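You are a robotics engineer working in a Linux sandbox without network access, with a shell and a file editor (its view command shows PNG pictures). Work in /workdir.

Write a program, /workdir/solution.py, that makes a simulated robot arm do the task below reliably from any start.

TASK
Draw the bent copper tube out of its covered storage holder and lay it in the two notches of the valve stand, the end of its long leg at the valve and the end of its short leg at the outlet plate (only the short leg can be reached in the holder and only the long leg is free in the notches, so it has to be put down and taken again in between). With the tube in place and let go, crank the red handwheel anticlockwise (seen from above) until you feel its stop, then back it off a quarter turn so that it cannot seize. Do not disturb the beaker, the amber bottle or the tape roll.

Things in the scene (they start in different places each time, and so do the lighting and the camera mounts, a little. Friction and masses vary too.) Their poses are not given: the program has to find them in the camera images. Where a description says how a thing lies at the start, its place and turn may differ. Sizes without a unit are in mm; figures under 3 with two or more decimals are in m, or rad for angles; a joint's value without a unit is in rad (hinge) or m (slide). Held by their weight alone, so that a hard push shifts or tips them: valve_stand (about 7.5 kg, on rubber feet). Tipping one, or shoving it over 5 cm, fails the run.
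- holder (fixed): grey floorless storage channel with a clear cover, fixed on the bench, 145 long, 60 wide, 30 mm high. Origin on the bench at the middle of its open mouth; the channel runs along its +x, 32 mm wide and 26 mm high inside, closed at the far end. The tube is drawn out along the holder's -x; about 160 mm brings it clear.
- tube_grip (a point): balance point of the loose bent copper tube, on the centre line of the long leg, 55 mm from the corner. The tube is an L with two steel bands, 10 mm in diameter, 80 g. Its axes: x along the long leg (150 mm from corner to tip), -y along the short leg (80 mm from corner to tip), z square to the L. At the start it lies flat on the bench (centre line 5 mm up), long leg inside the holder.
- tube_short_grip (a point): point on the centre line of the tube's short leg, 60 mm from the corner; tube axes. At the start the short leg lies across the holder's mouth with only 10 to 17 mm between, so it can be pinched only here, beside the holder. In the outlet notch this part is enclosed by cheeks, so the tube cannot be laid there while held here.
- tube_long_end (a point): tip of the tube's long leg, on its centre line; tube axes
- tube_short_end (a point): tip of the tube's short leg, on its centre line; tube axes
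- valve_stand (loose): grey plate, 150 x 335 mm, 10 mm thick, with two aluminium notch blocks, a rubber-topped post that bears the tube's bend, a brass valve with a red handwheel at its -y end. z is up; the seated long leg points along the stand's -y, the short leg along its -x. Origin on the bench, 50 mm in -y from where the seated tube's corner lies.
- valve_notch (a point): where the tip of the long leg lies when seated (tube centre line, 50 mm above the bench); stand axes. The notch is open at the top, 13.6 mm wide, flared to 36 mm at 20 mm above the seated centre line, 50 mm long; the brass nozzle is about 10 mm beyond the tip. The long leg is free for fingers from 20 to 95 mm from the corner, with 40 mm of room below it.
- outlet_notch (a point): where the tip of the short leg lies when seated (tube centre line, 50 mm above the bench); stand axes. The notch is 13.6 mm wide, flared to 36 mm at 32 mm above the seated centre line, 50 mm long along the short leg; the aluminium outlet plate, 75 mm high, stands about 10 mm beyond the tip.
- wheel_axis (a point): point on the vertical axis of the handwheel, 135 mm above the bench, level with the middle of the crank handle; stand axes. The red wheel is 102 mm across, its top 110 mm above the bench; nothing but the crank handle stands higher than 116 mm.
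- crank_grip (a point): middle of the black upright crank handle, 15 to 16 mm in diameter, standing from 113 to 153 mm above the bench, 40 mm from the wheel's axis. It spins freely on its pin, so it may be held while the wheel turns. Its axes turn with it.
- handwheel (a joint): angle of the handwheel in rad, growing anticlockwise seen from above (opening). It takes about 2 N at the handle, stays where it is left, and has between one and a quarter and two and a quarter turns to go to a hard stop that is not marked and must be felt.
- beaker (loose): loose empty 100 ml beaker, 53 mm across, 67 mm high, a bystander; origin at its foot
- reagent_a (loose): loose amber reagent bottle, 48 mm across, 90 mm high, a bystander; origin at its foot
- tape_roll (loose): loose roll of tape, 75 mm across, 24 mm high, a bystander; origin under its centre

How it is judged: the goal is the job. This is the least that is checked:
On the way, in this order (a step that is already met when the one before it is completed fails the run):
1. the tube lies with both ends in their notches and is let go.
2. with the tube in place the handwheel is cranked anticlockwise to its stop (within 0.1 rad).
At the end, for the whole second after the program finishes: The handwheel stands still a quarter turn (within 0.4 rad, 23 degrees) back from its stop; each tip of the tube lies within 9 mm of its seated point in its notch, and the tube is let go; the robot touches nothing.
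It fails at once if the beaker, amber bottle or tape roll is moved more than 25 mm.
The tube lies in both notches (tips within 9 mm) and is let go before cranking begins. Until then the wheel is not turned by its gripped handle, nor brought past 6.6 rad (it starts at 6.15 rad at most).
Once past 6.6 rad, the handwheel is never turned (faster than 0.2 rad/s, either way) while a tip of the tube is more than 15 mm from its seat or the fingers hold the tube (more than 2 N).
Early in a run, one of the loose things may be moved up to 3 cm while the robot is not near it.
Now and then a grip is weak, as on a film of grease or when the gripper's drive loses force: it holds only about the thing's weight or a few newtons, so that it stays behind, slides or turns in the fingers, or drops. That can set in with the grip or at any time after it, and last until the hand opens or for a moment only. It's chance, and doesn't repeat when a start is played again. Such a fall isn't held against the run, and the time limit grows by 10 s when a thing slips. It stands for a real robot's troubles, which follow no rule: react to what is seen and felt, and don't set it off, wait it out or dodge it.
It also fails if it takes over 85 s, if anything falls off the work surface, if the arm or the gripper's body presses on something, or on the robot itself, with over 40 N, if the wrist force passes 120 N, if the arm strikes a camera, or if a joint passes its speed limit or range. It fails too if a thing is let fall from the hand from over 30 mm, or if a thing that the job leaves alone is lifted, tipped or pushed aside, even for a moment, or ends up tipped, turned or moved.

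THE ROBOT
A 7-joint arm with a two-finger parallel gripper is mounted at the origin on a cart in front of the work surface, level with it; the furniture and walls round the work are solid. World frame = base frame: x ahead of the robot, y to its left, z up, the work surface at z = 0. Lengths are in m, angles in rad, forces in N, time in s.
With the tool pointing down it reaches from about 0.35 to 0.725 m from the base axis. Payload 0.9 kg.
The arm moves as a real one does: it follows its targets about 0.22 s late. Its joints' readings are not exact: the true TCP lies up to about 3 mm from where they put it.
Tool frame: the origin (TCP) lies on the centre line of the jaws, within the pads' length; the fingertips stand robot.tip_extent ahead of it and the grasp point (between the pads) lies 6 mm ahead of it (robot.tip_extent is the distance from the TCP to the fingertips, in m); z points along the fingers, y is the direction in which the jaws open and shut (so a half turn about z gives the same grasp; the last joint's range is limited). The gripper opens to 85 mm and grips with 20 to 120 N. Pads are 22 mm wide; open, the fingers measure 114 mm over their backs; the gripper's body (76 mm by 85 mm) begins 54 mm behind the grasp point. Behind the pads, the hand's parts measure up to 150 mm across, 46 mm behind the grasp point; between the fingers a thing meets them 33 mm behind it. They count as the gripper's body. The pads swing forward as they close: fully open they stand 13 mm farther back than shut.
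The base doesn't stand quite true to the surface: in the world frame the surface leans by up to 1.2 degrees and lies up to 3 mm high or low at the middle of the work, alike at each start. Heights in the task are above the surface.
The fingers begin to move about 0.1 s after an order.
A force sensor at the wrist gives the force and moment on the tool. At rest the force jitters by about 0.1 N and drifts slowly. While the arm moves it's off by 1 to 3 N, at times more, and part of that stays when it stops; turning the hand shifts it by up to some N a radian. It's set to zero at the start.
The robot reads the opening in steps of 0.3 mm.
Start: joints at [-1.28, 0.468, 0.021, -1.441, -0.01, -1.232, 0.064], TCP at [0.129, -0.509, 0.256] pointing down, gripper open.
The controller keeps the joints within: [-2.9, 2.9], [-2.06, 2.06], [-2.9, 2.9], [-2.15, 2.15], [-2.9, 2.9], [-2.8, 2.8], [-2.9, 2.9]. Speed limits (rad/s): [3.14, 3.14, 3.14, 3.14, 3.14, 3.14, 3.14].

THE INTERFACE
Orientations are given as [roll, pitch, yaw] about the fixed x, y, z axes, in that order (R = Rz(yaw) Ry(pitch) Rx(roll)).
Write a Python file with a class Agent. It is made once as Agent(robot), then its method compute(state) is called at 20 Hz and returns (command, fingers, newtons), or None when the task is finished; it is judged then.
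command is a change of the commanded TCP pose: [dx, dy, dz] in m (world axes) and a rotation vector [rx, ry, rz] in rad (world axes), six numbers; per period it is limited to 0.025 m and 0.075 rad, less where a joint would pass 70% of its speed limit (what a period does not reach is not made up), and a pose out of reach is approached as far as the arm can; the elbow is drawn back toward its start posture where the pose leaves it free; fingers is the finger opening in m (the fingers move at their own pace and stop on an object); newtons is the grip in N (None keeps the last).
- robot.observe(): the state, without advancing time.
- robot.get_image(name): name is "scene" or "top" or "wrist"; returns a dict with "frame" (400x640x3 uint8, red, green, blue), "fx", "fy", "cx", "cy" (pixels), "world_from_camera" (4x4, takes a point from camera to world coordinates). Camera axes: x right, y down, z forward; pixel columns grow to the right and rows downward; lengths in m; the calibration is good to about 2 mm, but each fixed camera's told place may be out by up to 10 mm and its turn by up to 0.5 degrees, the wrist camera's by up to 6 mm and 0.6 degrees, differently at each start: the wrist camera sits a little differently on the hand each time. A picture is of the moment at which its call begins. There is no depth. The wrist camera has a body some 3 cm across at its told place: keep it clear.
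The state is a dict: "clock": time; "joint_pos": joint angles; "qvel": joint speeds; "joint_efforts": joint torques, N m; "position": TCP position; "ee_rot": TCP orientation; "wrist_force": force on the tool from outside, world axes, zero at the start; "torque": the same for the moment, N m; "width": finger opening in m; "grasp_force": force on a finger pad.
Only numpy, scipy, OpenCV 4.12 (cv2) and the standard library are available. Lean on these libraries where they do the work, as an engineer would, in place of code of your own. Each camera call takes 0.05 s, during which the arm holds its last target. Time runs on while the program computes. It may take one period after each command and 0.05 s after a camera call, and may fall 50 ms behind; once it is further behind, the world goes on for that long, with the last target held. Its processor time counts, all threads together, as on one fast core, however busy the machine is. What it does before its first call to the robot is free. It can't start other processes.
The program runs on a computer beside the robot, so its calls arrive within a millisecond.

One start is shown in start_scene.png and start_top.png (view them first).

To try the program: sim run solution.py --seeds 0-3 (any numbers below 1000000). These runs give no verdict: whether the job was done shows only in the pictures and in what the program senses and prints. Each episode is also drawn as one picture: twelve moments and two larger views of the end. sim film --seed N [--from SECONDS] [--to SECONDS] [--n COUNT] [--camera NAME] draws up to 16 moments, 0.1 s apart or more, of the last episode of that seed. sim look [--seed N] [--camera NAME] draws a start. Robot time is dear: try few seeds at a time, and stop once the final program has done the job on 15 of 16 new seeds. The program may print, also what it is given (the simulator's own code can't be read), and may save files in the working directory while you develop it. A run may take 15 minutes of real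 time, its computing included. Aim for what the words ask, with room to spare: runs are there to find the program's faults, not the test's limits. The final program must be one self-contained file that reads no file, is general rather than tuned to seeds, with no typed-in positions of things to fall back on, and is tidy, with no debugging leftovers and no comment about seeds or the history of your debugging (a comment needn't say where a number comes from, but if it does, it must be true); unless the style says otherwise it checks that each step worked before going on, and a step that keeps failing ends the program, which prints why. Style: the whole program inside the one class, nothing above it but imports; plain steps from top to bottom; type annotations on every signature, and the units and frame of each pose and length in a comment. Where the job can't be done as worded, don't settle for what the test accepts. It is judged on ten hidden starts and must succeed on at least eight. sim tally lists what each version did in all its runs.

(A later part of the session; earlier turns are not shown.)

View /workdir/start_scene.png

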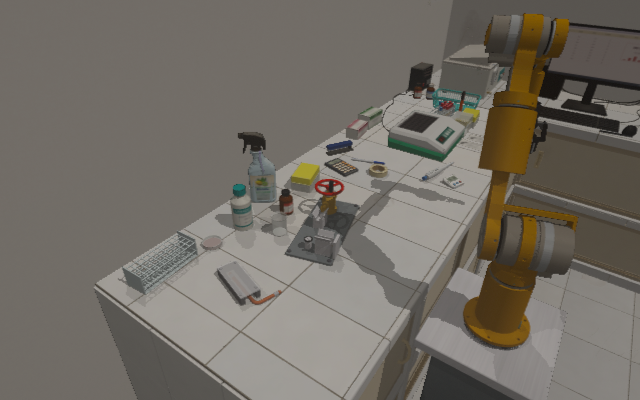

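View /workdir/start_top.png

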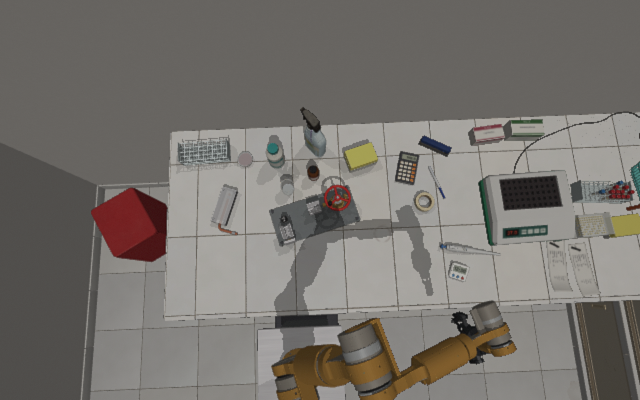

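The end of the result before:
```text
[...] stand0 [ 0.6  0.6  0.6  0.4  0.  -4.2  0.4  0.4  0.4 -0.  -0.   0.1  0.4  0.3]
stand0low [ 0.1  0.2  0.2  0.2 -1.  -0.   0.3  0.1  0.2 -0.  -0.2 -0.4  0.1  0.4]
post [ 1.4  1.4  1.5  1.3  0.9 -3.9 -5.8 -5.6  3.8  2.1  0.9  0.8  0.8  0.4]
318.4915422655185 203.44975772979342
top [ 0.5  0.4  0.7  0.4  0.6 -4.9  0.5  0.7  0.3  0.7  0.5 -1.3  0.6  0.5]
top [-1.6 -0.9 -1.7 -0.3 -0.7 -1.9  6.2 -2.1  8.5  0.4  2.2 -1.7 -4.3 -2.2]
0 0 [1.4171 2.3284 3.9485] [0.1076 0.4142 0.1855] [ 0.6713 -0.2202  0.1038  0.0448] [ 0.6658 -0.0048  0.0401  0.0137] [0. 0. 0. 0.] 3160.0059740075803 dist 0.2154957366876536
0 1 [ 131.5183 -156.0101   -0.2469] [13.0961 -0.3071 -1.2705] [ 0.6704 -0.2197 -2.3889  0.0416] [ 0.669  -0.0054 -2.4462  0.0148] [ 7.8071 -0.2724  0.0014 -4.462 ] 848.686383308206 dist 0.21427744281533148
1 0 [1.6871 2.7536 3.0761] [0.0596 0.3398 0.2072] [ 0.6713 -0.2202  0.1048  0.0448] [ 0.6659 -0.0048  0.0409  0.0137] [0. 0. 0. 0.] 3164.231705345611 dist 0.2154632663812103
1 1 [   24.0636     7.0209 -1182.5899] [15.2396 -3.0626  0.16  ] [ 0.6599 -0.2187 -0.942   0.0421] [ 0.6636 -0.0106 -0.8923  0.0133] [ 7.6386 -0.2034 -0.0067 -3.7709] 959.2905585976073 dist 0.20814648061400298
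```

```bash
cd /workdir; cat > solution.py <<'E'
from collections.abc import Callable, Generator, Iterator
from typing import Any

import cv2
import numpy as np
from scipy.ndimage import map_coordinates
from scipy.optimize import least_squares
from scipy.spatial.distance import cdist
from scipy.spatial.transform import Rotation


class Agent:
    """Draws the tube from its holder, lays it in the valve stand and opens the valve.

    Lengths are in m, angles in rad, forces in N, times in s. A "pose" is a 4x4 matrix
    from a thing's frame to the world frame. A "hand" is [x, y, z, yaw] of the TCP in the
    world frame with the fingers pointing down. Steps that take time are generators that
    yield one arm command per control period.
    """

    PERIOD = 0.05  # s
    TRIES = 4

    # Tube frame, m: origin at the balance point, x along the long leg, -y along the short.
    TUBE_RADIUS = 0.005
    BEND_RADIUS = 0.018
    CORNER = np.array([-0.055, 0.0, 0.0])
    TIPS = np.array([[0.095, 0.0, 0.0], [-0.055, -0.080, 0.0]])
    SHORT_GRIP = np.array([-0.055, -0.060, 0.0])
    DRAW = 0.165  # m, planned pull along the long leg
    CLEAR = 0.150  # m, least pull that leaves the tip outside the holder

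    # Stand frame, m.
    SEAT = np.array([0.0, -0.005, 0.050])  # balance point of the seated tube
    POST = np.array([-0.004, 0.046, 0.045])  # middle of the post's rubber top
    RIM = np.array([0.0, -0.170, 0.105])  # middle of the handwheel's rim
    PLATE = np.array([[-0.095, -0.240], [0.055, 0.095]])  # opposite corners, x and y
    RIM_RADIUS = 0.045  # to the centre line of the rim
    RIM_WIRE = 0.006  # half the rim's thickness
    CRANK_RADIUS = 0.040
    CRANK_GRIP_HEIGHT = 0.148  # of the TCP; the fingertips clear the hub
    CARRY_HEIGHT = 0.105  # of the tube; it clears the cheeks and the bystanders

    # Tool frame, m.
    PAD_HALF_WIDTH = 0.011
    PAD_SWING = 0.013  # how far back the pads stand when fully open
    IN_VIEW = np.array([0.020, -0.020])  # x and y of a spot that the wrist camera sees well
    TUBE_OPENING = 0.034
    CRANK_OPENING = 0.045

    def __init__(self, robot: Any) -> None:
        cv2.setNumThreads(1)
        self.robot = robot
        self.tube_line = self._tube_centre_line()  # m, tube frame
        self.state = robot.observe()
        self.hand = self._measured_hand()  # as commanded
        self.attitude = Rotation.from_euler("xyz", self.state["ee_rot"])  # as commanded
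        self.opening = 0.085  # m
        self.newtons = 40.0
        told = robot.get_image("wrist")["world_from_camera"]
        self.mount = np.linalg.inv(self._tool_pose()) @ told  # camera to tool frame, as told
        self.mount_fix = np.eye(4)  # true camera frame to told camera frame
        self.steps = self._job()

    def compute(self, state: dict[str, Any]) -> tuple[np.ndarray, float, float] | None:
        self.state = state
        try:
            return next(self.steps), self.opening, self.newtons
        except StopIteration:
            print("Done: the tube is seated and the valve stands a quarter turn from its stop.")
        except RuntimeError as reason:
            print(f"Stopped: {reason}.")
        return None

    # ------------------------------------------------------------------ the job

    def _job(self) -> Iterator[np.ndarray]:
        # 1. Find the stand and the tube roughly, from above.
        sighted = self._sight_stand()
        tube = self._sight_tube()

        # 2. Calibrate the wrist camera on the way to the stand, then measure the stand.
        yield from self._calibrate_on_way(self._wheel_lookout(sighted))
        stand = yield from self._survey_stand(sighted)
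        top_error = stand[:3, 3] - sighted[:3, 3]  # m, world
        tube[:3, 3] += top_error

        # 3. Draw the tube out by its short leg and put it down.
        tube = yield from self._draw_out(tube)

        # 4. Measure the stand again if it has been moved meanwhile.
        again = self._sight_stand()
        if np.linalg.norm(self._at(again, self.RIM) - self._at(sighted, self.RIM)) > 0.004:
            again[:3, 3] += top_error
            stand = yield from self._survey_stand(again)
            tube = yield from self._inspect_tube(tube, self.hand[3])

        # 5. Take the tube by its long leg and lay it in the notches.
        yield from self._lay_tube(tube, stand, top_error)

        # 6. Crank the wheel to its stop and a quarter turn back.
        yield from self._open_valve(stand)

    def _survey_stand(self, rough: np.ndarray) -> Generator[np.ndarray, None, np.ndarray]:
        """Pose of the stand, from close views of its handwheel and its post."""
        lookout = self._wheel_lookout(rough)
        yield from self._travel(lookout)
        rim = self._find_rim(self._view("wrist"), self._at(rough, self.RIM))
        post = rim + rough[:3, :3] @ (self.POST - self.RIM)  # m, world
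        lookout = self._lookout(post, lookout[3], 0.18)
        lookout[:2] -= 0.03 * self._heading(lookout[3])
        yield from self._travel(lookout)
        post = self._find_post(self._view("wrist"), post, rim)
        stand = self._pose(np.zeros(3), self._bearing(post - rim) - self._bearing(self.POST - self.RIM))
        stand[:3, 3] = (post + rim) / 2 - self._at(stand, (self.POST + self.RIM) / 2)
        return stand

    def _draw_out(self, rough: np.ndarray) -> Generator[np.ndarray, None, np.ndarray]:
        """Pulls the tube clear of the holder; returns its pose on the open bench."""
        self.opening = self.TUBE_OPENING
        tube = yield from self._inspect_tube(rough, self._yaw(rough) + np.pi / 2)
        stored = self._at(tube, self.CORNER)  # m, world
        outward = -self._heading(self._yaw(tube))
        drawn = 0.0  # m
        for _ in range(self.TRIES):
            grip = self._at(tube, self.SHORT_GRIP)
            if (yield from self._pinch_tube(grip, self._yaw(tube) + np.pi / 2)):
                yield from self._move(self.hand + [0, 0, 0.004, 0], settle=False)
                pull = np.r_[(self.DRAW - drawn) * outward, 0, 0]
                yield from self._move(self.hand + pull, 0.15, keep_on=self._holds_tube)
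                yield from self._feel_down(self.hand[2] - 0.010, 0.010)
                tube[:2, 3] += self.hand[:2] - grip[:2]
            yield from self._let_go(self.TUBE_OPENING)
            tube = yield from self._inspect_tube(tube, self._yaw(tube) + np.pi)
            drawn = (self._at(tube, self.CORNER) - stored)[:2] @ outward
            if drawn > self.CLEAR:
                return tube
            print(f"The tube is only {drawn * 1000:.0f} mm out; taking it again.")
        raise RuntimeError("the tube does not come out of its holder")

    def _lay_tube(self, tube: np.ndarray, stand: np.ndarray, top_error: np.ndarray) -> Iterator[np.ndarray]:
        """Takes the tube from wherever it lies until it is seen seated and let go."""
        seat = stand @ self._pose(self.SEAT, -np.pi / 2)
        for _ in range(self.TRIES):
            if tube[2, 2] < 0:
                raise RuntimeError("the tube has turned over, and I cannot turn it back")
            if (yield from self._pinch_tube(tube[:3, 3], self._yaw(tube) + np.pi)):
                held = np.linalg.inv(self._tool_pose()) @ tube  # tube frame to tool frame
                yield from self._carry_to_seat(held, seat, stand[2, 3])
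                tube = self._tool_pose() @ held
            yield from self._let_go(self.TUBE_OPENING)
            tube = yield from self._inspect_tube(tube, self.hand[3])
            miss = np.linalg.norm(self._at(tube, self.TIPS) - self._at(seat, self.TIPS), axis=1).max()
            if miss < 0.007:
                return
            print(f"A tip of the tube is {miss * 1000:.0f} mm from its seat; taking it again.")
        raise RuntimeError("the tube does not come to lie in its notches")

    def _carry_to_seat(self, held: np.ndarray, seat: np.ndarray, bench: float) -> Iterator[np.ndarray]:
        """Lifts the held tube and lowers it into the notches; ends early if it is lost."""
        height = bench + self.CARRY_HEIGHT + held[2, 3]  # m, of the TCP, world
        yield from self._move(np.r_[self.hand[:2], height, self.hand[3]], 0.15, settle=False, keep_on=self._holds_tube)
        over = self._hand_for(held, seat)
        over[2] = height
        yield from self._move(over, 0.30, arc=True, keep_on=self._holds_tube)
        if not self._holds_tube():
            return
        held = self._see_in_hand(held)
        seated = self._hand_for(held, seat)
        yield from self._move(seated + [0, 0, 0.035, 0], 0.10)
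        yield from self._feel_down(seated[2] + 0.008, 0.030, give=True)
        yield from self._feel_down(seated[2] - 0.006, 0.012, give=True)

    def _open_valve(self, stand: np.ndarray) -> Iterator[np.ndarray]:
        """Cranks to the stop and back, taking the handle anew whenever it gets away."""
        rim = self._at(stand, self.RIM)  # m, world
        self.opening = self.CRANK_OPENING
        rim, angle = yield from self._inspect_wheel(rim, stand, 0.0)
        free_until = angle + 2.5 * np.pi - 0.5  # the stop is at least 1.25 turns away
        give_up_at = angle + 4.5 * np.pi + 0.5
        stop = None  # bearing of the handle at the stop, world, counted through the turns
        for _ in range(self.TRIES):
            above = np.r_[rim[:2] + self.CRANK_RADIUS * self._heading(angle), stand[2, 3] + 0.195, self.hand[3]]
            yield from self._move(above)
            yield from self._move(np.r_[above[:2], stand[2, 3] + self.CRANK_GRIP_HEIGHT, above[3]], 0.12)
            self.crank = {"axis": rim[:2].copy(), "angle": angle, "zero": self.state["wrist_force"].copy()}
            yield from self._close(40.0)
            if stop is None:
                stop = yield from self._crank_to_stop(free_until, give_up_at)
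            if stop is not None:
                yield from self._turn(stop - np.pi / 2, 1.2, 15.0)
                yield from self._settle()
            yield from self._let_go(self.CRANK_OPENING)
            rim, angle = yield from self._inspect_wheel(rim, stand, self.crank["angle"])
            if stop is not None and abs(stop - np.pi / 2 - angle) < 0.15:
                return
            print("The crank handle got away; taking it again.")
        raise RuntimeError("the crank handle keeps getting away")

    def _crank_to_stop(self, free_until: float, give_up_at: float) -> Generator[np.ndarray, None, float | None]:
        """Handle's bearing at the stop, or None if the handle was lost first."""
        if self.crank["angle"] < free_until:
            yield from self._turn(free_until, 1.8, 15.0)
        while self._holds_crank():
            if self.crank["angle"] >= give_up_at:
                raise RuntimeError("the handwheel has no stop within its stated travel")
            if (yield from self._turn(give_up_at, 0.6, 6.5)):
                # A stop, unlike a stiff spot, also stands up to a slow, firmer push.
                if (yield from self._turn(self.crank["angle"] + 0.2, 0.15, 11.0)):
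                    if self.crank["angle"] < free_until:
                        raise RuntimeError("the handwheel jams before its stop")
                    return self.crank["angle"]
        return None

    # ------------------------------------------------------------------ handling

    def _pinch_tube(self, grip: np.ndarray, yaw: float) -> Generator[np.ndarray, None, bool]:
        """Grips the tube at a world point, with the fingertips just off what it lies on."""
        yaw = self._reachable_yaw(grip, yaw)
        level = grip[2] + self.robot.tip_extent  # m, TCP height with the fingertips at the centre line
        yield from self._move(np.r_[grip[:2], min(level + 0.09, self.hand[2]), yaw], settle=False)
        yield from self._move(np.r_[grip[:2], level + 0.002, yaw], 0.20)
        if (yield from self._feel_down(level - 0.014, 0.010)):
            yield from self._move(self.hand + [0, 0, 0.002, 0], settle=False)
        yield from self._close(40.0)
        return self._holds_tube()

    def _holds_tube(self) -> bool:
        return 0.007 < self.state["width"] < 0.013

    def _holds_crank(self) -> bool:
        return 0.013 < self.state["width"] < 0.018

    def _close(self, newtons: float) -> Iterator[np.ndarray]:
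        self.opening, self.newtons = 0.0, newtons
        widths = []  # m
        while len(widths) < 6 or (len(widths) < 30 and np.ptp(widths[-3:]) > 0.0004):
            yield np.zeros(6)
            widths.append(self.state["width"])

    def _let_go(self, opening: float) -> Iterator[np.ndarray]:
        self.opening = opening
        for _ in range(30):
            yield np.zeros(6)
            if self.state["width"] > opening - 0.006:
                return
        raise RuntimeError("the fingers do not open")

    def _feel_down(self, lowest: float, speed: float, give: bool = False) -> Generator[np.ndarray, None, bool]:
        """Lowers the TCP to a world height, in m/s; True if it was borne up before that.

        With `give`, the hand yields to sideways forces, so that a flare can guide it.
        """
        zero = self.state["wrist_force"].copy()
        while self.state["position"][2] > lowest + 0.001 and self.hand[2] > lowest - 0.010:
            force = self.state["wrist_force"] - zero
            if force[2] > 5.0:
                yield self._step(np.r_[self.hand[:2], self.state["position"][2], self.hand[3]])
                return True
            aside = self._give(force[:2]) if give else np.zeros(2)
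            yield self._step(self.hand + np.r_[aside, -speed * self.PERIOD, 0])
        return False

    def _turn(self, goal: float, rate: float, limit: float) -> Generator[np.ndarray, None, bool]:
        """Leads the held handle round to a bearing, in rad/s; True if `limit` N resist it."""
        crank = self.crank
        sense = np.sign(goal - crank["angle"])
        while crank["angle"] != goal and self._holds_crank():
            lead = self._wrap(crank["angle"] - self._bearing(self.state["position"][:2] - crank["axis"]))
            radial = self._heading(crank["angle"] - lead)
            force = self.state["wrist_force"] - crank["zero"]
            blocked = sense * (force[0] * radial[1] - force[1] * radial[0]) > limit
            if blocked:
                crank["angle"] -= lead
            else:
                left = goal - crank["angle"]
                crank["angle"] = goal if abs(left) <= rate * self.PERIOD else crank["angle"] + sense * rate * self.PERIOD
            crank["axis"] += self._give(force[:2] @ radial) * radial
            place = crank["axis"] + self.CRANK_RADIUS * self._heading(crank["angle"])
            yield self._step(np.r_[place, self.hand[2] + self._give(force[2]) / 2, self.hand[3]])
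            if blocked:
                yield from self._wait(0.3)
                return True
        return False

    def _give(self, force: np.ndarray | float) -> np.ndarray:
        """How far to yield to a force in one period, in m; small forces may be sensor error."""
        return 2e-5 * np.clip(force - np.clip(force, -2.0, 2.0), -15.0, 15.0)

    # ------------------------------------------------------------------ moving

    def _step(self, hand: np.ndarray) -> np.ndarray:
        """The command that takes the arm's target to `hand`."""
        attitude = Rotation.from_euler("xyz", [np.pi, 0.0, hand[3]])
        command = np.r_[hand[:3] - self.hand[:3], (attitude * self.attitude.inv()).as_rotvec()]
        self.hand, self.attitude = hand.copy(), attitude
        return command

    def _move(self, goal: np.ndarray, speed: float = 0.40, arc: bool = False, settle: bool = True,
              keep_on: Callable[[], bool] = lambda: True) -> Iterator[np.ndarray]:
        """Moves to a hand at `speed` m/s, straight or in an arc about the base."""
        start, end = self.hand.copy(), np.array(goal, float)
        length = np.linalg.norm(end[:3] - start[:3])  # m
        if arc:
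            for hand in (start, end):
                hand[:2] = np.hypot(*hand[:2]), self._bearing(hand)
            length = np.linalg.norm((end - start)[:3] * [1, max(start[0], end[0]), 1])
        periods = int(max(length / speed, abs(end[3] - start[3]) / 1.4) / self.PERIOD) + 1
        ramp = min(periods + 1, 6)
        pace = np.convolve(np.ones(periods), np.ones(ramp))
        for share in np.cumsum(pace) / pace.sum():
            if not keep_on():
                break
            hand = start + share * (end - start)
            if arc:
                hand[:2] = hand[0] * self._heading(hand[1])
            yield self._step(hand)
        if settle:
            yield from self._settle()

    def _settle(self) -> Iterator[np.ndarray]:
        """Waits until the arm has caught up with its target."""
        for _ in range(20):
            yield np.zeros(6)
            error = self._measured_hand() - self.hand
            if np.linalg.norm(error[:3]) < 0.003 and np.abs(self.state["qvel"]).max() < 0.04:
                return

    def _wait(self, seconds: float) -> Iterator[np.ndarray]:
        for _ in range(round(seconds / self.PERIOD)):
            yield np.zeros(6)

    def _travel(self, goal: np.ndarray) -> Iterator[np.ndarray]:
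        """Moves to a lookout, first rising straight up if the fingers are among things."""
        if np.allclose(goal, self.hand):
            return
        clear = min(goal[2], self.hand[2] + 0.07)  # m, world
        if self.hand[2] < min(clear, 0.18):
            yield from self._move(np.r_[self.hand[:2], clear, self.hand[3]], 0.25, settle=False)
        yield from self._move(goal, arc=True)

    def _reachable_yaw(self, place: np.ndarray, yaw: float) -> float:
        """The yaw, or the same grasp half a turn round, within the last joint's range."""
        twist = self._wrap(yaw - self._bearing(place))
        return self._bearing(place) + (twist if abs(twist) < 2.75 else twist - np.sign(twist) * np.pi)

    def _lookout(self, point: np.ndarray, yaw: float, height: float) -> np.ndarray:
        """The hand, `height` above a world point, from which the wrist camera sees it."""
        yaw = self._reachable_yaw(point, yaw)
        place = point[:2] - self.IN_VIEW[0] * self._heading(yaw) - self.IN_VIEW[1] * self._heading(yaw - np.pi / 2)
        reach = np.linalg.norm(place)
        return np.r_[place * np.clip(reach, 0.37, 0.72) / reach, point[2] + height, yaw]

    def _wheel_lookout(self, stand: np.ndarray, height: float = 0.16) -> np.ndarray:
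        return self._lookout(self._at(stand, self.RIM), self._yaw(stand) + np.pi / 2, height)

    def _hand_for(self, held: np.ndarray, tube: np.ndarray) -> np.ndarray:
        """The hand that brings the held tube (tube frame to tool frame) to a level pose."""
        yaw = self._yaw(tube) + self._yaw(held)
        yaw = self._bearing(tube[:3, 3]) + self._wrap(yaw - self._bearing(tube[:3, 3]))
        offset = Rotation.from_euler("xyz", [np.pi, 0.0, yaw]).apply(held[:3, 3])
        return np.r_[tube[:3, 3] - offset, yaw]

    # ------------------------------------------------------------------ looking

    def _calibrate_on_way(self, goal: np.ndarray) -> Iterator[np.ndarray]:
        """Moves to a hand, and finds the wrist camera's true place from the open fingers."""
        brightest = 0.0  # over a passing background only the fingers stay dark
        for count, command in enumerate(self._move(goal, arc=True)):
            if count % 8 == 0:
                view = self._view("wrist")
                brightest = np.maximum(brightest, view["value"])
            yield command
        reach = self.robot.tip_extent - self.PAD_SWING
        corners = np.array([[self.PAD_HALF_WIDTH, side * self.state["width"] / 2, reach] for side in (-1, 1)])  # tool
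        view["pose"] = self.mount
        seen = []  # px, the pads' inner corners
        for (column, row), inner in zip(self._project(view, corners).astype(int), (np.max, np.min)):
            dark = (brightest[row - 40:row + 50, column - 50:column + 50] < 0.55).astype(np.uint8)
            rows, columns = np.nonzero(cv2.morphologyEx(dark, cv2.MORPH_OPEN, np.ones((7, 7), np.uint8)))
            if rows.size == 0 or rows.min() == 0:
                raise RuntimeError("the wrist camera does not see the fingertips")
            seen.append([column - 50 + inner(columns[rows <= rows.min() + 2]), row - 40 + rows.min() - 0.5])
        shift = least_squares(lambda s: (self._project(view, corners - s) - seen).ravel(), np.zeros(3)).x  # m, tool
        self.mount_fix[:3, 3] = self.mount[:3, :3].T @ shift

    def _inspect_tube(self, rough: np.ndarray, yaw: float) -> Generator[np.ndarray, None, np.ndarray]:
        """Pose of the tube lying near a rough pose, from two wrist views."""
        middle = self._at(rough, np.array([-0.015, -0.025, 0.0]))  # m, world
        yield from self._travel(self._lookout(middle, yaw, 0.19))
        first = self._view("wrist")
        tube = self._search_tube(first, middle, 0.15, 0.003)
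        tube, _ = self._fit_tube([first], tube, [0.01, 0.01, 0.005, 0.02, 0.02, 0.2])
        second = self._lookout(self._at(tube, np.array([-0.015, -0.025, 0.0])), yaw, 0.15)
        second[:2] += 0.05 * self._heading(second[3] + np.pi / 2)
        yield from self._move(second)
        tube, seen = self._fit_tube([first, self._view("wrist")], tube, [0.01, 0.01, 0.02, 0.1, 0.1, 0.2])
        if seen < 0.25:
            raise RuntimeError("the tube is not to be seen")
        return tube

    def _see_in_hand(self, held: np.ndarray) -> np.ndarray:
        """How the tube now lies in the fingers (tube frame to tool frame)."""
        tool = self._tool_pose()
        tube, _ = self._fit_tube([self._view("wrist")], tool @ held, [0.01, 0.002, 0.002, 0.2, 0.2, 0.02])
        return np.linalg.inv(tool) @ tube

    def _inspect_wheel(self, rim: np.ndarray, stand: np.ndarray,
                       near: float) -> Generator[np.ndarray, None, tuple[np.ndarray, float]]:
        """Middle of the rim (world), and the handle's bearing within half a turn of `near`."""
        yield from self._travel(self._wheel_lookout(stand, 0.13))
        view = self._view("wrist")
        rim = self._find_rim(view, rim)
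        angles = np.radians(np.arange(360.0))
        radial = np.c_[np.cos(angles), np.sin(angles), np.zeros(360)][:, None]
        red = cv2.GaussianBlur(view["red"], (0, 0), 4)
        spoke = self._sample(view, red, rim + radial * np.linspace(0.018, 0.034, 6)[:, None]).mean(axis=1)
        spokes = np.argmax(spoke.reshape(3, 120).sum(axis=0)) + np.array([0, 120, 240])
        # The handle stands on one of the three spokes.
        upright = np.linspace(0.015, 0.045, 10)[:, None] * [0, 0, 1]
        shade = self._sample(view, view["value"], rim + radial[spokes] * self.CRANK_RADIUS + upright).mean(axis=1)
        if shade.min() > 0.35:
            raise RuntimeError("the crank handle is not to be seen")
        return rim, near + self._wrap(angles[spokes[np.argmin(shade)]] - near)

    def _sight_stand(self) -> np.ndarray:
        """Rough pose of the stand, from the top camera: the red rim and the dark plate."""
        view = self._view("top")
        rim = self._search_rim(view, np.array([0.0, 0.0, self.RIM[2]]), 0.80, 0.004)
        rim = self._search_rim(view, rim, 0.08, 0.001)
        x, y = np.meshgrid(*np.linspace(*self.PLATE, 30).T)
        plate = np.c_[x.ravel(), y.ravel(), np.full(x.size, 0.01)] - self.RIM
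        poses = [self._pose(rim, yaw) for yaw in np.radians(np.arange(-180, 180, 2))]
        darkest = min(poses, key=lambda pose: self._sample(view, view["value"], self._at(pose, plate)).mean())
        return darkest @ self._pose(-self.RIM, 0.0)

    def _sight_tube(self) -> np.ndarray:
        """Rough pose of the tube, from the top camera."""
        view = self._view("top")
        return self._search_tube(view, np.array([0.0, 0.0, self.TUBE_RADIUS]), 0.80, 0.005)

    def _search_rim(self, view: dict[str, Any], near: np.ndarray, half: float, cell: float) -> np.ndarray:
        """World point, level with `near`, about which a red ring shows best."""
        off = np.abs(np.linalg.norm(self._grid(0.07, cell), axis=-1) - self.RIM_RADIUS)
        ring, beside = off < self.RIM_WIRE, (off > 0.009) & (off < 0.018)
        places = near + self._grid(half, cell)
        plan = self._sample(view, view["red"], places)
        score = cv2.filter2D(plan, -1, ring / ring.sum() - beside / beside.sum(), borderType=cv2.BORDER_CONSTANT)
        if score.max() < 0.25:
            raise RuntimeError("the handwheel is not to be seen")
        return places.reshape(-1, 3)[score.argmax()]

    def _find_rim(self, view: dict[str, Any], near: np.ndarray) -> np.ndarray:
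        """Middle of the handwheel's rim (world), from a wrist view."""
        angles = np.linspace(0, 2 * np.pi, 180, endpoint=False)
        circle = self.RIM_RADIUS * np.c_[np.cos(angles), np.sin(angles), np.zeros(180)]
        start = self._pose(self._search_rim(view, near, 0.14, 0.002), 0.0)
        return self._fit_wire([view], "red", circle, self.RIM_WIRE, start, [0.01, 0.01, 0.01, 1e-3, 1e-3, 1e-3])[:3, 3]

    def _find_post(self, view: dict[str, Any], near: np.ndarray, rim: np.ndarray) -> np.ndarray:
        """Middle of the post's top (world): a black ring at a known distance from the rim."""
        cell = 0.0005  # m
        radius = np.linalg.norm(self._grid(0.018, cell), axis=-1)
        ring, outside = (radius > 0.0105) & (radius < 0.013), (radius > 0.0135) & (radius < 0.016)
        places = near + self._grid(0.06, cell)
        plan = np.log(np.clip(self._sample(view, view["value"], places), 0.1, 0.5))
        score = cv2.filter2D(plan, -1, outside / outside.sum() - ring / ring.sum())
        span = np.linalg.norm(places - rim, axis=-1) - np.linalg.norm(self.POST - self.RIM)
        score[np.abs(span) > 0.008] = 0.0
        if score.max() < 0.25:
            raise RuntimeError("the stand's post is not to be seen")
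        return places.reshape(-1, 3)[score.argmax()]

    def _search_tube(self, view: dict[str, Any], near: np.ndarray, half: float, cell: float) -> np.ndarray:
        """Level pose of the tube, either side up, that best matches the copper in a view."""
        cells = self._grid(0.12, cell)  # m, tube frame
        off = cdist(cells.reshape(-1, 3), self.tube_line).min(axis=1).reshape(cells.shape[:2])
        shape = (off < self.TUBE_RADIUS + 0.001) - 0.7 * ((off > 0.011) & (off < 0.020))
        shape[cells[..., 0] > self.CORNER[0] + 0.025] *= 0.4  # the cover may hide the long leg
        places = near + self._grid(half + 0.1, cell)
        reach = np.linalg.norm(places[..., :2], axis=-1)
        plan = self._sample(view, view["copper"], places) * ((reach > 0.25) & (reach < 0.80))
        rows, columns = np.nonzero(plan > 0.3)
        if rows.size == 0:
            raise RuntimeError("the tube is not to be seen")
        margin = len(shape) // 2
        window = np.s_[max(rows.min() - margin, 0):rows.max() + margin, max(columns.min() - margin, 0):columns.max() + margin]
        best, tube = -np.inf, np.eye(4)
        for side in (1, -1):
            for degrees in range(0, 360, 6):
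                turn = cv2.getRotationMatrix2D((margin, margin), degrees, 1.0)
                kernel = cv2.warpAffine(shape[:, ::side].astype(np.float32), turn, shape.shape)
                score = cv2.filter2D(plan[window], -1, kernel, borderType=cv2.BORDER_CONSTANT)
                if score.max() > best:
                    best = score.max()
                    place = places[window].reshape(-1, 3)[score.argmax()]
                    tube = self._pose(place, np.radians(degrees)) @ np.diag([1, side, side, 1])
        return tube

    def _fit_tube(self, views: list[dict[str, Any]], start: np.ndarray, doubt: list[float]) -> tuple[np.ndarray, float]:
        """Refined pose of the tube, and the share of its centre line that shows copper."""
        tube = self._fit_wire(views, "copper", self.tube_line, self.TUBE_RADIUS, start, doubt)
        line = self._at(tube, self.tube_line)
        return tube, min(float(self._sample(view, view["copper"], line).mean()) for view in views)

    def _fit_wire(self, views: list[dict[str, Any]], colour: str, line: np.ndarray, radius: float,
                  start: np.ndarray, doubt: list[float]) -> np.ndarray:
        """Pose at which a round wire along `line` (its own frame) fits a colour's outlines.

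        `doubt` is how far `start` may be out: along its axes in m, then about them in rad.
        """
        def pose(change: np.ndarray) -> np.ndarray:
            offset = np.eye(4)
            offset[:3, 3], offset[:3, :3] = change[:3], Rotation.from_rotvec(change[3:6]).as_matrix()
            return start @ offset

        def gaps(change: np.ndarray, eye: np.ndarray, rays: np.ndarray) -> tuple[np.ndarray, np.ndarray]:
            """Each ray's distance from the centre line, and how far along the ray that is; m."""
            points = self._at(pose(change), line) - eye
            along = rays @ points.T
            squared = (points ** 2).sum(axis=1) - along ** 2
            nearest = np.arange(len(rays)), squared.argmin(axis=1)
            return np.sqrt(np.maximum(squared[nearest], 0.0)), along[nearest]

        def residuals(change: np.ndarray, sights: list[tuple[np.ndarray, np.ndarray]], edge: float) -> np.ndarray:
            misses = [(gap - edge - change[6]) * along[0] / along for gap, along in (gaps(change, *s) for s in sights)]
            return np.concatenate(misses + [0.0004 * change / np.r_[doubt, 0.0005]])

        outlines = [(view["pose"][:3, 3], self._outline_rays(view, colour)) for view in views]
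        change = np.zeros(7)  # the last entry takes up the blur of the outlines, m
        for gate, tolerance in ((0.010, 0.002), (0.003, 0.0004)):
            sights = []
            for eye, rays in outlines:
                rays = rays[gaps(change, eye, rays)[0] < radius + gate]
                if len(rays) > 20:
                    sights.append((eye, rays[::len(rays) // 200 + 1]))
            if not sights:
                break
            change = least_squares(residuals, change, args=(sights, radius), loss="cauchy", f_scale=tolerance,
                                   x_scale=[1, 1, 1, 15, 15, 15, 1], max_nfev=20, ftol=1e-4).x
        return pose(change)

    # ------------------------------------------------------------------ cameras

    def _view(self, name: str) -> dict[str, Any]:
        """A picture as colour layers (0 to 1), balanced on the white bench, with its camera."""
        image = self.robot.get_image(name)
        frame = image["frame"].astype(np.float32)
        pixels = frame[::5, ::5].reshape(-1, 3)
        light = pixels.sum(axis=1)
        white = np.median(pixels[light >= np.percentile(light, 85)], axis=0)
        hue, saturation, value = cv2.split(cv2.cvtColor(frame / white, cv2.COLOR_RGB2HSV))
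        hue = (hue + 180) % 360 - 180  # degrees
        return {
            "red": np.clip((saturation - 0.35) / 0.2, 0, 1) * ((hue > -15) & (hue < 9)),
            "copper": np.clip((saturation - 0.18) / 0.2, 0, 1) * ((hue > 9) & (hue < 24) & (value > 0.3)),
            "value": value,
            "focal": np.array([image["fx"], image["fy"]]),
            "centre": np.array([image["cx"], image["cy"]]),
            "pose": image["world_from_camera"] @ (self.mount_fix if name == "wrist" else np.eye(4)),
        }

    def _project(self, view: dict[str, Any], points: np.ndarray) -> np.ndarray:
        """Pixel (column, row) of world points."""
        local = self._at(np.linalg.inv(view["pose"]), points)
        return view["centre"] + view["focal"] * local[..., :2] / np.maximum(local[..., 2:], 0.001)

    def _sample(self, view: dict[str, Any], layer: np.ndarray, points: np.ndarray) -> np.ndarray:
        """A layer's values where world points appear."""
        pixels = self._project(view, points)
        return map_coordinates(layer, [pixels[..., 1], pixels[..., 0]], order=1)

    def _outline_rays(self, view: dict[str, Any], colour: str) -> np.ndarray:
        """Unit directions (world) from the camera to the outlines of a colour."""
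        mask = cv2.medianBlur((view[colour] > 0.5).astype(np.uint8), 3)
        rows, columns = np.nonzero(mask - cv2.erode(mask, cv2.getStructuringElement(cv2.MORPH_CROSS, (3, 3))))
        rays = np.c_[(np.c_[columns, rows] - view["centre"]) / view["focal"], np.ones(len(rows))]
        return (rays / np.linalg.norm(rays, axis=1, keepdims=True)) @ view["pose"][:3, :3].T

    # ------------------------------------------------------------------ geometry

    def _tube_centre_line(self) -> np.ndarray:
        """Points from the short tip round the bend to the long tip (m, tube frame)."""
        angles = np.linspace(np.pi, np.pi / 2, 20)
        bend = self.CORNER + self.BEND_RADIUS * np.c_[1 + np.cos(angles), np.sin(angles) - 1, np.zeros(20)]
        return np.vstack([np.linspace(self.TIPS[1], bend[0], 40), bend, np.linspace(bend[-1], self.TIPS[0], 85)])

    def _measured_hand(self) -> np.ndarray:
        return np.r_[self.state["position"], self.state["ee_rot"][2]]

    def _tool_pose(self) -> np.ndarray:
        pose = self._pose(self.state["position"], 0.0)
        pose[:3, :3] = Rotation.from_euler("xyz", self.state["ee_rot"]).as_matrix()
        return pose

    @staticmethod
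    def _pose(origin: np.ndarray, yaw: float) -> np.ndarray:
        pose = np.eye(4)
        pose[:3, 3], pose[:3, :3] = origin, Rotation.from_euler("z", yaw).as_matrix()
        return pose

    @staticmethod
    def _at(pose: np.ndarray, points: np.ndarray) -> np.ndarray:
        return points @ pose[:3, :3].T + pose[:3, 3]

    @staticmethod
    def _grid(half: float, cell: float) -> np.ndarray:
        """A level square of points about the origin, x down the rows and y along them; m."""
        ticks = np.arange(-round(half / cell), round(half / cell) + 1) * cell
        x, y = np.meshgrid(ticks, ticks, indexing="ij")
        return np.stack([x, y, np.zeros_like(x)], axis=-1)

    @staticmethod
    def _yaw(pose: np.ndarray) -> float:
        return float(np.arctan2(pose[1, 0], pose[0, 0]))

    @staticmethod
    def _bearing(vector: np.ndarray) -> float:
        return float(np.arctan2(vector[1], vector[0]))

    @staticmethod
    def _heading(angle: float) -> np.ndarray:
        return np.array([np.cos(angle), np.sin(angle)])

    @staticmethod
    def _wrap(angle: float) -> float:
        return (angle + np.pi) % (2 * np.pi) - np.pi
E
cat > off.py <<'E'
import pickle,numpy as np,cv2,time
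from solution import Agent
from scipy.spatial.transform import Rotation as Rot
np.set_printoptions(precision=4,suppress=True,linewidth=200)
log,ims=pickle.load(open('d/probe1.pkl','rb'));D={t:(im,st) for t,im,st in ims}
class R:
    tip_extent=.025;cur='start'
    def observe(s): return D['start'][1]
    def get_image(s,n): return D['top' if n=='top' else s.cur][0]
r=R();a=Agent(r)
def P(T): return np.r_[T[:3,3],Rot.from_matrix(T[:3,:3]).as_euler('xyz',degrees=True)]
t=time.time();S=a._sight_stand();print(P(S),time.time()-t);t=time.time();T=a._sight_tube();print(P(T),time.time()-t)
a.state=D['wheel'][1];names=iter(['start','wheel','stand90','stand0','post','tube','post','post','post','post'])
for i,c in enumerate(a._calibrate_on_way(np.array([.6,-.2,.27,1.57]))):
    if i%8==1: r.cur=next(names,'post')
print('shift',a.mount[:3,:3]@a.mount_fix[:3,3])
def V(n): r.cur=n;return a._view('wrist')
for n in 'wheel stand90 stand0 stand0low'.split():
    t=time.time();rim=a._find_rim(V(n),a._at(S,a.RIM));print(n,rim,time.time()-t)
rim=a._find_rim(V('wheel'),a._at(S,a.RIM))
for n in 'stand90 stand0 stand0low post'.split(): print(n,a._find_post(V(n),rim+S[:3,:3]@(a.POST-a.RIM),rim))
out=[]
for n in 'tube tubelow tube150'.split():
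    v=V(n);t=time.time();U=a._search_tube(v,T[:3,3],.15,.003);print(n,P(U),time.time()-t);t=time.time();U,q=a._fit_tube([v],U,[0.01, 0.01, 0.005, 0.02, 0.02, 0.2]);print(P(U),q,time.time()-t)
vs=[V(n) for n in 'tube tubelow tube150'.split()]
U,q=a._fit_tube(vs,U,[0.01, 0.01, 0.02, 0.1, 0.1, 0.2]);print(P(U),q)
for n,v in zip('tube tubelow tube150'.split(),vs):
    g=a._at(U,a._grid(.11,.0003)[:,:450]);o=np.dstack([a._sample(v,D[n][0]['frame'][...,c],g) for c in(2,1,0)]).copy()
    for p in a.tube_line: o[int(round(p[0]/.0003))+367,int(round(p[1]/.0003))+367]=(0,255,0)
    out.append(o)
cv2.imwrite('m.png',np.hstack(out))
E
python3 off.py
```

View /workdir/m.png

```text
[ 0.6331 -0.0301  0.      0.      0.      2.    ] 0.31244993209838867
[  0.63    0.25    0.005   0.      0.    -30.   ] 1.2051997184753418
shift [0.0031 0.004  0.0012]
wheel [ 0.6698 -0.2178  0.1102] 0.12465357780456543
stand90 [ 0.6705 -0.2172  0.1096] 0.1013948917388916
stand0 [ 0.673  -0.219   0.1074] 0.056952476501464844
stand0low [ 0.6726 -0.2201  0.1053] 0.07331061363220215
stand90 [ 0.6637 -0.0036  0.0502]
stand0 [ 0.6672 -0.0051  0.0502]
stand0low [ 0.6672 -0.0061  0.0502]
post [ 0.6642 -0.0021  0.0502]
tube [  0.639   0.241   0.005   0.      0.    -30.   ] 1.4261837005615234
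[  0.6371   0.2418   0.0074   9.3252  -0.5617 -28.8763] 0.3456515967845917 0.0926978588104248
tubelow [  0.639   0.241   0.005   0.      0.    -30.   ] 1.2960975170135498
[  0.6336   0.2417   0.0111  -0.0546 -22.9898 -28.935 ] 0.36297696828842163 0.12904930114746094
tube150 [  0.636   0.241   0.005   0.      0.    -30.   ] 1.3344292640686035
[  0.6322   0.2394   0.0029  -5.9645   7.0745 -31.1716] 0.38416311144828796 0.1097724437713623
[  0.6362   0.2408  -0.014   -0.2558  11.4761 -28.8572] 0.357842355966568
```

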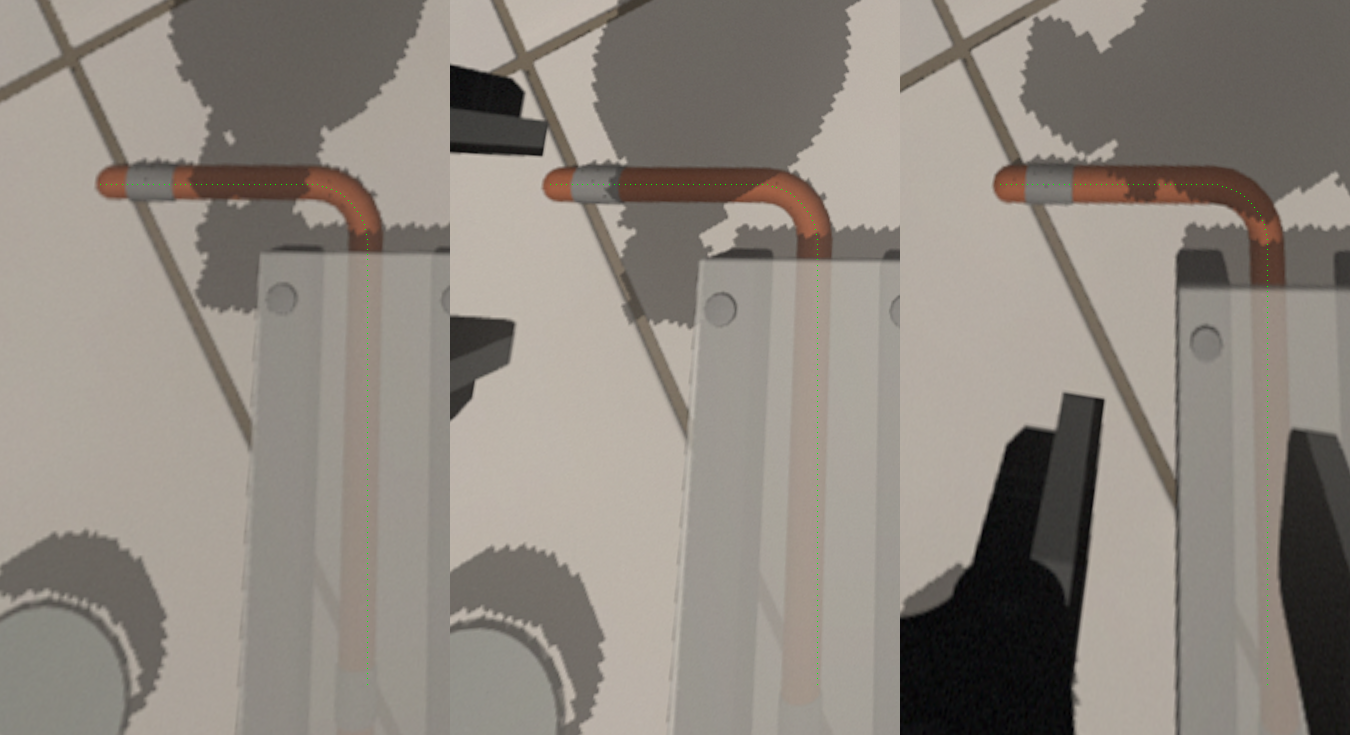

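```bash
cd /workdir; cat > ed1.py <<'E'
import re
s=open('solution.py').read()
a=s.index('        cells = self._grid(0.12, cell)');b=s.index('    def _fit_tube(')
s=s[:a]+'''        places = near + self._grid(half, cell)
        reach = np.linalg.norm(places[..., :2], axis=-1)
        plan = self._sample(view, view["copper"], places) * ((reach > 0.20) & (reach < 0.80))
        ridge = cv2.GaussianBlur(plan, (0, 0), 0.003 / cell) - cv2.GaussianBlur(plan, (0, 0), 0.010 / cell)
        bends = np.argwhere(ridge > max(ridge.max() / 3, 0.05))  # cells where the bend may lie
        if bends.size == 0:
            raise RuntimeError("the tube is not to be seen")
        bend = self.tube_line[50]
        line = self.tube_line[::5] - bend
        weights = np.where(line[:, 0] > 0.02, 0.4, 1.0)  # the cover may hide the long leg
        best, tube = -np.inf, np.eye(4)
        for side in (1, -1):
            for yaw in np.radians(np.arange(0, 360, 4)):
                turn = self._pose(np.zeros(3), yaw) @ np.diag([1, side, side, 1])
                cells = bends[:, None] + np.rint(self._at(turn, line)[:, :2] / cell).astype(int)
                score = ridge[tuple(np.clip(cells, 0, len(ridge) - 1).T)].T @ weights
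                if score.max() > best:
                    best, tube = score.max(), turn
                    tube[:3, 3] = places[tuple(bends[score.argmax()])] - self._at(turn, bend)
        return tube

'''+s[b:]
a=s.index('        def residuals(change');b=s.index('        outlines = [')
s=s[:a]+'''        def residuals(change: np.ndarray, sights: list[tuple[np.ndarray, np.ndarray]], scatter: float) -> np.ndarray:
            parts = [change / np.r_[doubt, 0.001]]
            for eye, rays in sights:
                gap, along = gaps(change, eye, rays)
                miss = (gap - radius - change[6]) * np.linalg.norm(start[:3, 3] - eye) / along
                parts.append(np.arctan(miss / scatter) * np.sqrt(100 / len(rays)))  # strays count for little
            return np.concatenate(parts)

'''+s[b:]
s=s.replace('for gate, tolerance in ((0.010, 0.002), (0.003, 0.0004)):','for gate, scatter in ((0.010, 0.004), (0.003, 0.001)):')
s=s.replace('''args=(sights, radius), loss="cauchy", f_scale=tolerance,
                                   x_scale=[1, 1, 1, 15, 15, 15, 1], max_nfev=20, ftol=1e-4).x''','''args=(sights, scatter), x_scale="jac", max_nfev=15, ftol=1e-3).x''')
s=s.replace('''        return np.vstack([np.linspace(self.TIPS[1], bend[0], 40), bend, np.linspace(bend[-1], self.TIPS[0], 85)])''','''        long_end, short_end = self.TIPS + self.TUBE_RADIUS * np.array([[-1, 0, 0], [0, 1, 0]])  # the tips are round
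        return np.vstack([np.linspace(short_end, bend[0], 40), bend, np.linspace(bend[-1], long_end, 85)])''')
s=s.replace('0.105])  # middle of the handwheel','0.104])  # middle of the handwheel').replace('RIM_RADIUS = 0.045 ','RIM_RADIUS = 0.0444 ')
s=s.replace('self._search_tube(first, middle, 0.15, 0.003)','self._search_tube(first, middle, 0.25, 0.0025)').replace('0.80, 0.005)','0.80, 0.004)')
open('solution.py','w').write(s)
E
python3 ed1.py; sed -i 's/\.15,\.003/.25,.0025/' off.py; python3 off.py
```

View /workdir/m.png

```text
[ 0.6331 -0.0301  0.      0.      0.      2.    ] 0.3733699321746826
[  0.6297   0.2491   0.005    0.       0.     -28.    ] 0.11933517456054688
shift [0.0031 0.004  0.0012]
wheel [ 0.6686 -0.2164  0.114 ] 0.10039949417114258
stand90 [ 0.6699 -0.2144  0.1131] 0.09184837341308594
stand0 [ 0.6731 -0.217   0.1111] 0.0905461311340332
stand0low [ 0.6727 -0.2183  0.1079] 0.055022239685058594
stand90 [ 0.6631 -0.0037  0.055 ]
stand0 [ 0.6676 -0.0062  0.055 ]
stand0low [ 0.6676 -0.0072  0.055 ]
post [ 0.6631 -0.0012  0.055 ]
tube [  0.6378   0.2427   0.005    0.       0.     -28.    ] 0.02981400489807129
[  0.637    0.2418   0.005   -0.0271  -0.036  -28.6358] 0.3492113947868347 0.024738311767578125
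tubelow [  0.6378   0.2427   0.005    0.       0.     -28.    ] 0.025325298309326172
[  0.6375   0.2413   0.0023  -0.008   -0.2161 -28.6189] 0.3579648733139038 0.030225276947021484
tube150 [  0.6353   0.2427   0.005    0.       0.     -28.    ] 0.031108617782592773
[  0.6353   0.2404   0.0025  -0.4745   0.178  -28.7104] 0.38709643483161926 0.030254364013671875
[  0.6369   0.24    -0.0079  -3.2454   3.6443 -29.0609] 0.35324588418006897
```

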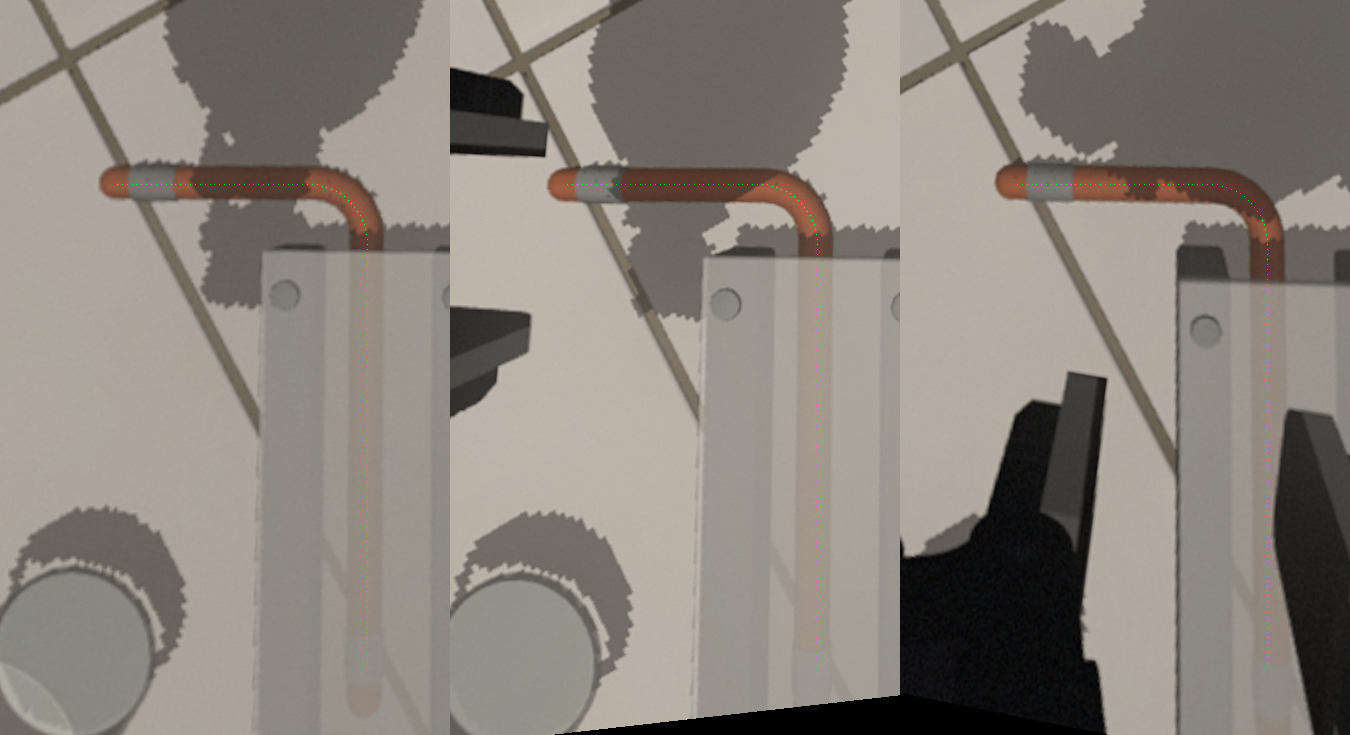

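```bash
cd /workdir; cat > ed2.py <<'E'
s=open('solution.py').read()
s=s.replace('RIM_RADIUS = 0.0444 ','RIM_RADIUS = 0.0455 ').replace('RIM_WIRE = 0.006 ','RIM_WIRE = 0.0055 ')
s=s.replace('''yaw, 0.19))''','''yaw, 0.16))''').replace('''yaw, 0.15)
        second[:2] += 0.05''','''yaw, 0.16)
        second[:2] += 0.06''')
s=s.replace('''        tube, seen = self._fit_tube([first, self._view("wrist")], tube, [0.01, 0.01, 0.02, 0.1, 0.1, 0.2])''','''        tube, seen = self._fit_tube([first, self._view("wrist")], tube, [0.01, 0.01, 0.02, tilt, tilt, 0.2])''')
s=s.replace('def _inspect_tube(self, rough: np.ndarray, yaw: float)','def _inspect_tube(self, rough: np.ndarray, yaw: float, tilt: float = 0.005)')
s=s.replace('''            tube = yield from self._inspect_tube(tube, self.hand[3])
            miss = np.linalg.norm(self._at(tube, self.TIPS) - self._at(seat, self.TIPS), axis=1).max()
            if miss < 0.007:''','''            tube = yield from self._inspect_tube(tube, self.hand[3], 0.1)
            miss = np.linalg.norm((self._at(tube, self.TIPS) - self._at(seat, self.TIPS)) * [1, 1, 0.5], axis=1).max()
            if miss < 0.007:''')
open('solution.py','w').write(s)
E
python3 ed2.py; python3 off.py | head -12
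cat > wrap.txt <<'E'

import pickle, time, os, inspect
np.set_printoptions(precision=4,suppress=True,linewidth=200)
def _P(x):
    if isinstance(x,np.ndarray) and x.shape==(4,4): return np.r_[x[:3,3],Rotation.from_matrix(x[:3,:3]).as_euler('xyz',degrees=True)]
    if isinstance(x,tuple): return [_P(i) for i in x]
    return x
class Rec:
    def __init__(s,r): s.r=r; s.tip_extent=r.tip_extent; s.ims=[]; s.t=0
    def observe(s): return s.r.observe()
    def get_image(s,n):
        im=s.r.get_image(n); s.ims.append((s.t,n,im)); return im
class Agent(Base):
    def __init__(s,robot):
        s.log=[]; s.phase=[]
        super().__init__(Rec(robot))
    def compute(s,st):
        s.robot.t=st['clock']
        try: c=super().compute(st)
        except Exception:
            import traceback; print(traceback.format_exc()); c=None
        s.log.append((dict(st),s.hand.copy(),s.phase[-1] if s.phase else '',{k:np.copy(v) for k,v in getattr(s,'crank',{}).items()}))
        if c is None or (st['clock']>84 and len(s.log)%20==0):
            if not hasattr(s,'fn'): s.fn='d/run%03d.pkl'%len([f for f in os.listdir('d') if f.startswith('run')])
            pickle.dump((s.log,s.robot.ims,s.mount,s.mount_fix),open(s.fn,'wb')); print(s.fn,'shift',s.mount[:3,:3]@s.mount_fix[:3,3],'maxq',np.abs([l[0]['joint_pos'] for l in s.log]).max(0))
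        return c
def _w(name):
    f=getattr(Base,name)
    if inspect.isgeneratorfunction(f):
        def g(s,*a,**k):
            s.phase.append(name); r=yield from f(s,*a,**k); s.phase.pop()
            print('%.1f'%s.state['clock'],name,_P(r),'tcp',s.state['position'],'w%.1f'%(s.state['width']*1000)); return r
    else:
        def g(s,*a,**k):
            r=f(s,*a,**k); print('%.1f'%s.state['clock'],name,_P(r)); return r
    setattr(Agent,name,g)
for _n in os.environ.get('X','_sight_stand _sight_tube _survey_stand _inspect_tube _pinch_tube _feel_down _see_in_hand _inspect_wheel _turn _crank_to_stop').split(): _w(_n)
E
cat > mk.sh <<'E'
#!/bin/bash
sed 's/^class Agent:/class Base:/' solution.py > dev.py; cat wrap.txt $1 >> dev.py
E
chmod +x mk.sh; ./mk.sh; sim run dev.py --seeds 1
```

```text
[ 0.6341 -0.0301  0.      0.      0.      2.    ] 0.3517630100250244
[  0.6297   0.2491   0.005    0.       0.     -28.    ] 0.13031888008117676
shift [0.0031 0.004  0.0012]
wheel [ 0.6707 -0.219   0.1068] 0.0927879810333252
stand90 [ 0.671  -0.2192  0.1069] 0.07673144340515137
stand0 [ 0.6728 -0.2205  0.1044] 0.07922792434692383
stand0low [ 0.6724 -0.2218  0.1026] 0.07859134674072266
stand90 [ 0.6642 -0.0038  0.0478]
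stand0 [ 0.6672 -0.0048  0.0478]
stand0low [ 0.6672 -0.0053  0.0478]
post [ 0.6647 -0.0028  0.0478]
tube [  0.6378   0.2427   0.005    0.       0.     -28.    ] 0.06353521347045898
seed 1: ran (60.55 s)
  peaks (forces smoothed over 0.04 s; joint_speed as a share of its limit): {'wrist_N': 23.1, 'joint_speed': 0.4}
  printed:
    0.1 _sight_stand [ 0.6341 -0.0301  0.      0.      0.      2.    ]
    0.1 _sight_tube [  0.6297   0.2491   0.005    0.       0.     -28.    ]
    5.7 _survey_stand [ 0.6696 -0.0495  0.0029  0.      0.      0.409 ] tcp [ 0.6809 -0.0533  0.2302] w85.1
    8.1 _inspect_tube [  0.6372   0.2414   0.002   -0.0996   0.0182 -28.5858] tcp [0.5711 0.2272 0.1678] w33.9
    10.4 _feel_down True tcp [0.5604 0.2146 0.0223] w33.9
    10.9 _pinch_tube True tcp [0.5625 0.2131 0.0233] w8.0
    13.9 _feel_down True tcp [0.4154 0.2937 0.0198] w8.0
    18.6 _inspect_tube [  0.4895   0.3201  -0.0004   0.031   -0.5398 -28.4015] tcp [0.4619 0.2598 0.1611] w33.9
    18.6 _sight_stand [ 0.663 -0.04   0.     0.     0.     0.   ]
    23.2 _survey_stand [ 0.6697 -0.0498  0.0025  0.      0.      0.3977] tcp [ 0.687  -0.0567  0.2283] w33.9
    25.8 _inspect_tube [  0.4904   0.3212  -0.0003   0.1582  -0.59   -28.5215] tcp [0.4271 0.286  0.1608] w33.9
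    29.6 _feel_down True tcp [0.4905 0.321  0.0201] w33.9
    30.1 _pinch_tube True tcp [0.4907 0.3213 0.0214] w8.0
    33.9 _see_in_hand [   0.0004    0.        0.0225  179.5154    3.0694 -179.5693]
    35.6 _feel_down False tcp [ 0.6698 -0.0555  0.084 ] w7.7
    36.4 _feel_down True tcp [ 0.6702 -0.0556  0.0726] w7.7
    38.9 _inspect_tube [  0.6701  -0.0549   0.0502  -1.4077  -0.7926 -89.04  ] tcp [ 0.6062 -0.062   0.2115] w33.9
    40.1 _inspect_wheel [array([ 0.6709, -0.2197,  0.1065]), np.float64(1.9896753472735362)] tcp [ 0.6803 -0.2343  0.2382] w45.1
    46.5 _turn False tcp [ 0.6359 -0.1995  0.1514] w13.8
    54.9 _turn True tcp [ 0.675  -0.1803  0.1523] w13.8
    56.0 _turn True tcp [ 0.6749 -0.1804  0.1523] w13.8
    56.0 _crank_to_stop 13.992062592451843 tcp [ 0.6749 -0.1804  0.1523] w13.8
    57.4 _turn False tcp [ 0.7099 -0.2175  0.1532] w13.8
    59.2 _inspect_wheel [array([ 0.6709, -0.2197,  0.1065]), np.float64(12.39183768915974)] tcp [ 0.6812 -0.2353  0.2358] w45.1
    Done: the tube is seated and the valve stands a quarter turn from its stop.
    d/run000.pkl shift [0.003  0.004  0.0012] maxq [1.2796 1.117  0.6175 1.74   0.4442 1.7789 2.0223]
seed 1 drawn, picture: /workdir/pics/film_3_1.png
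1 run
```

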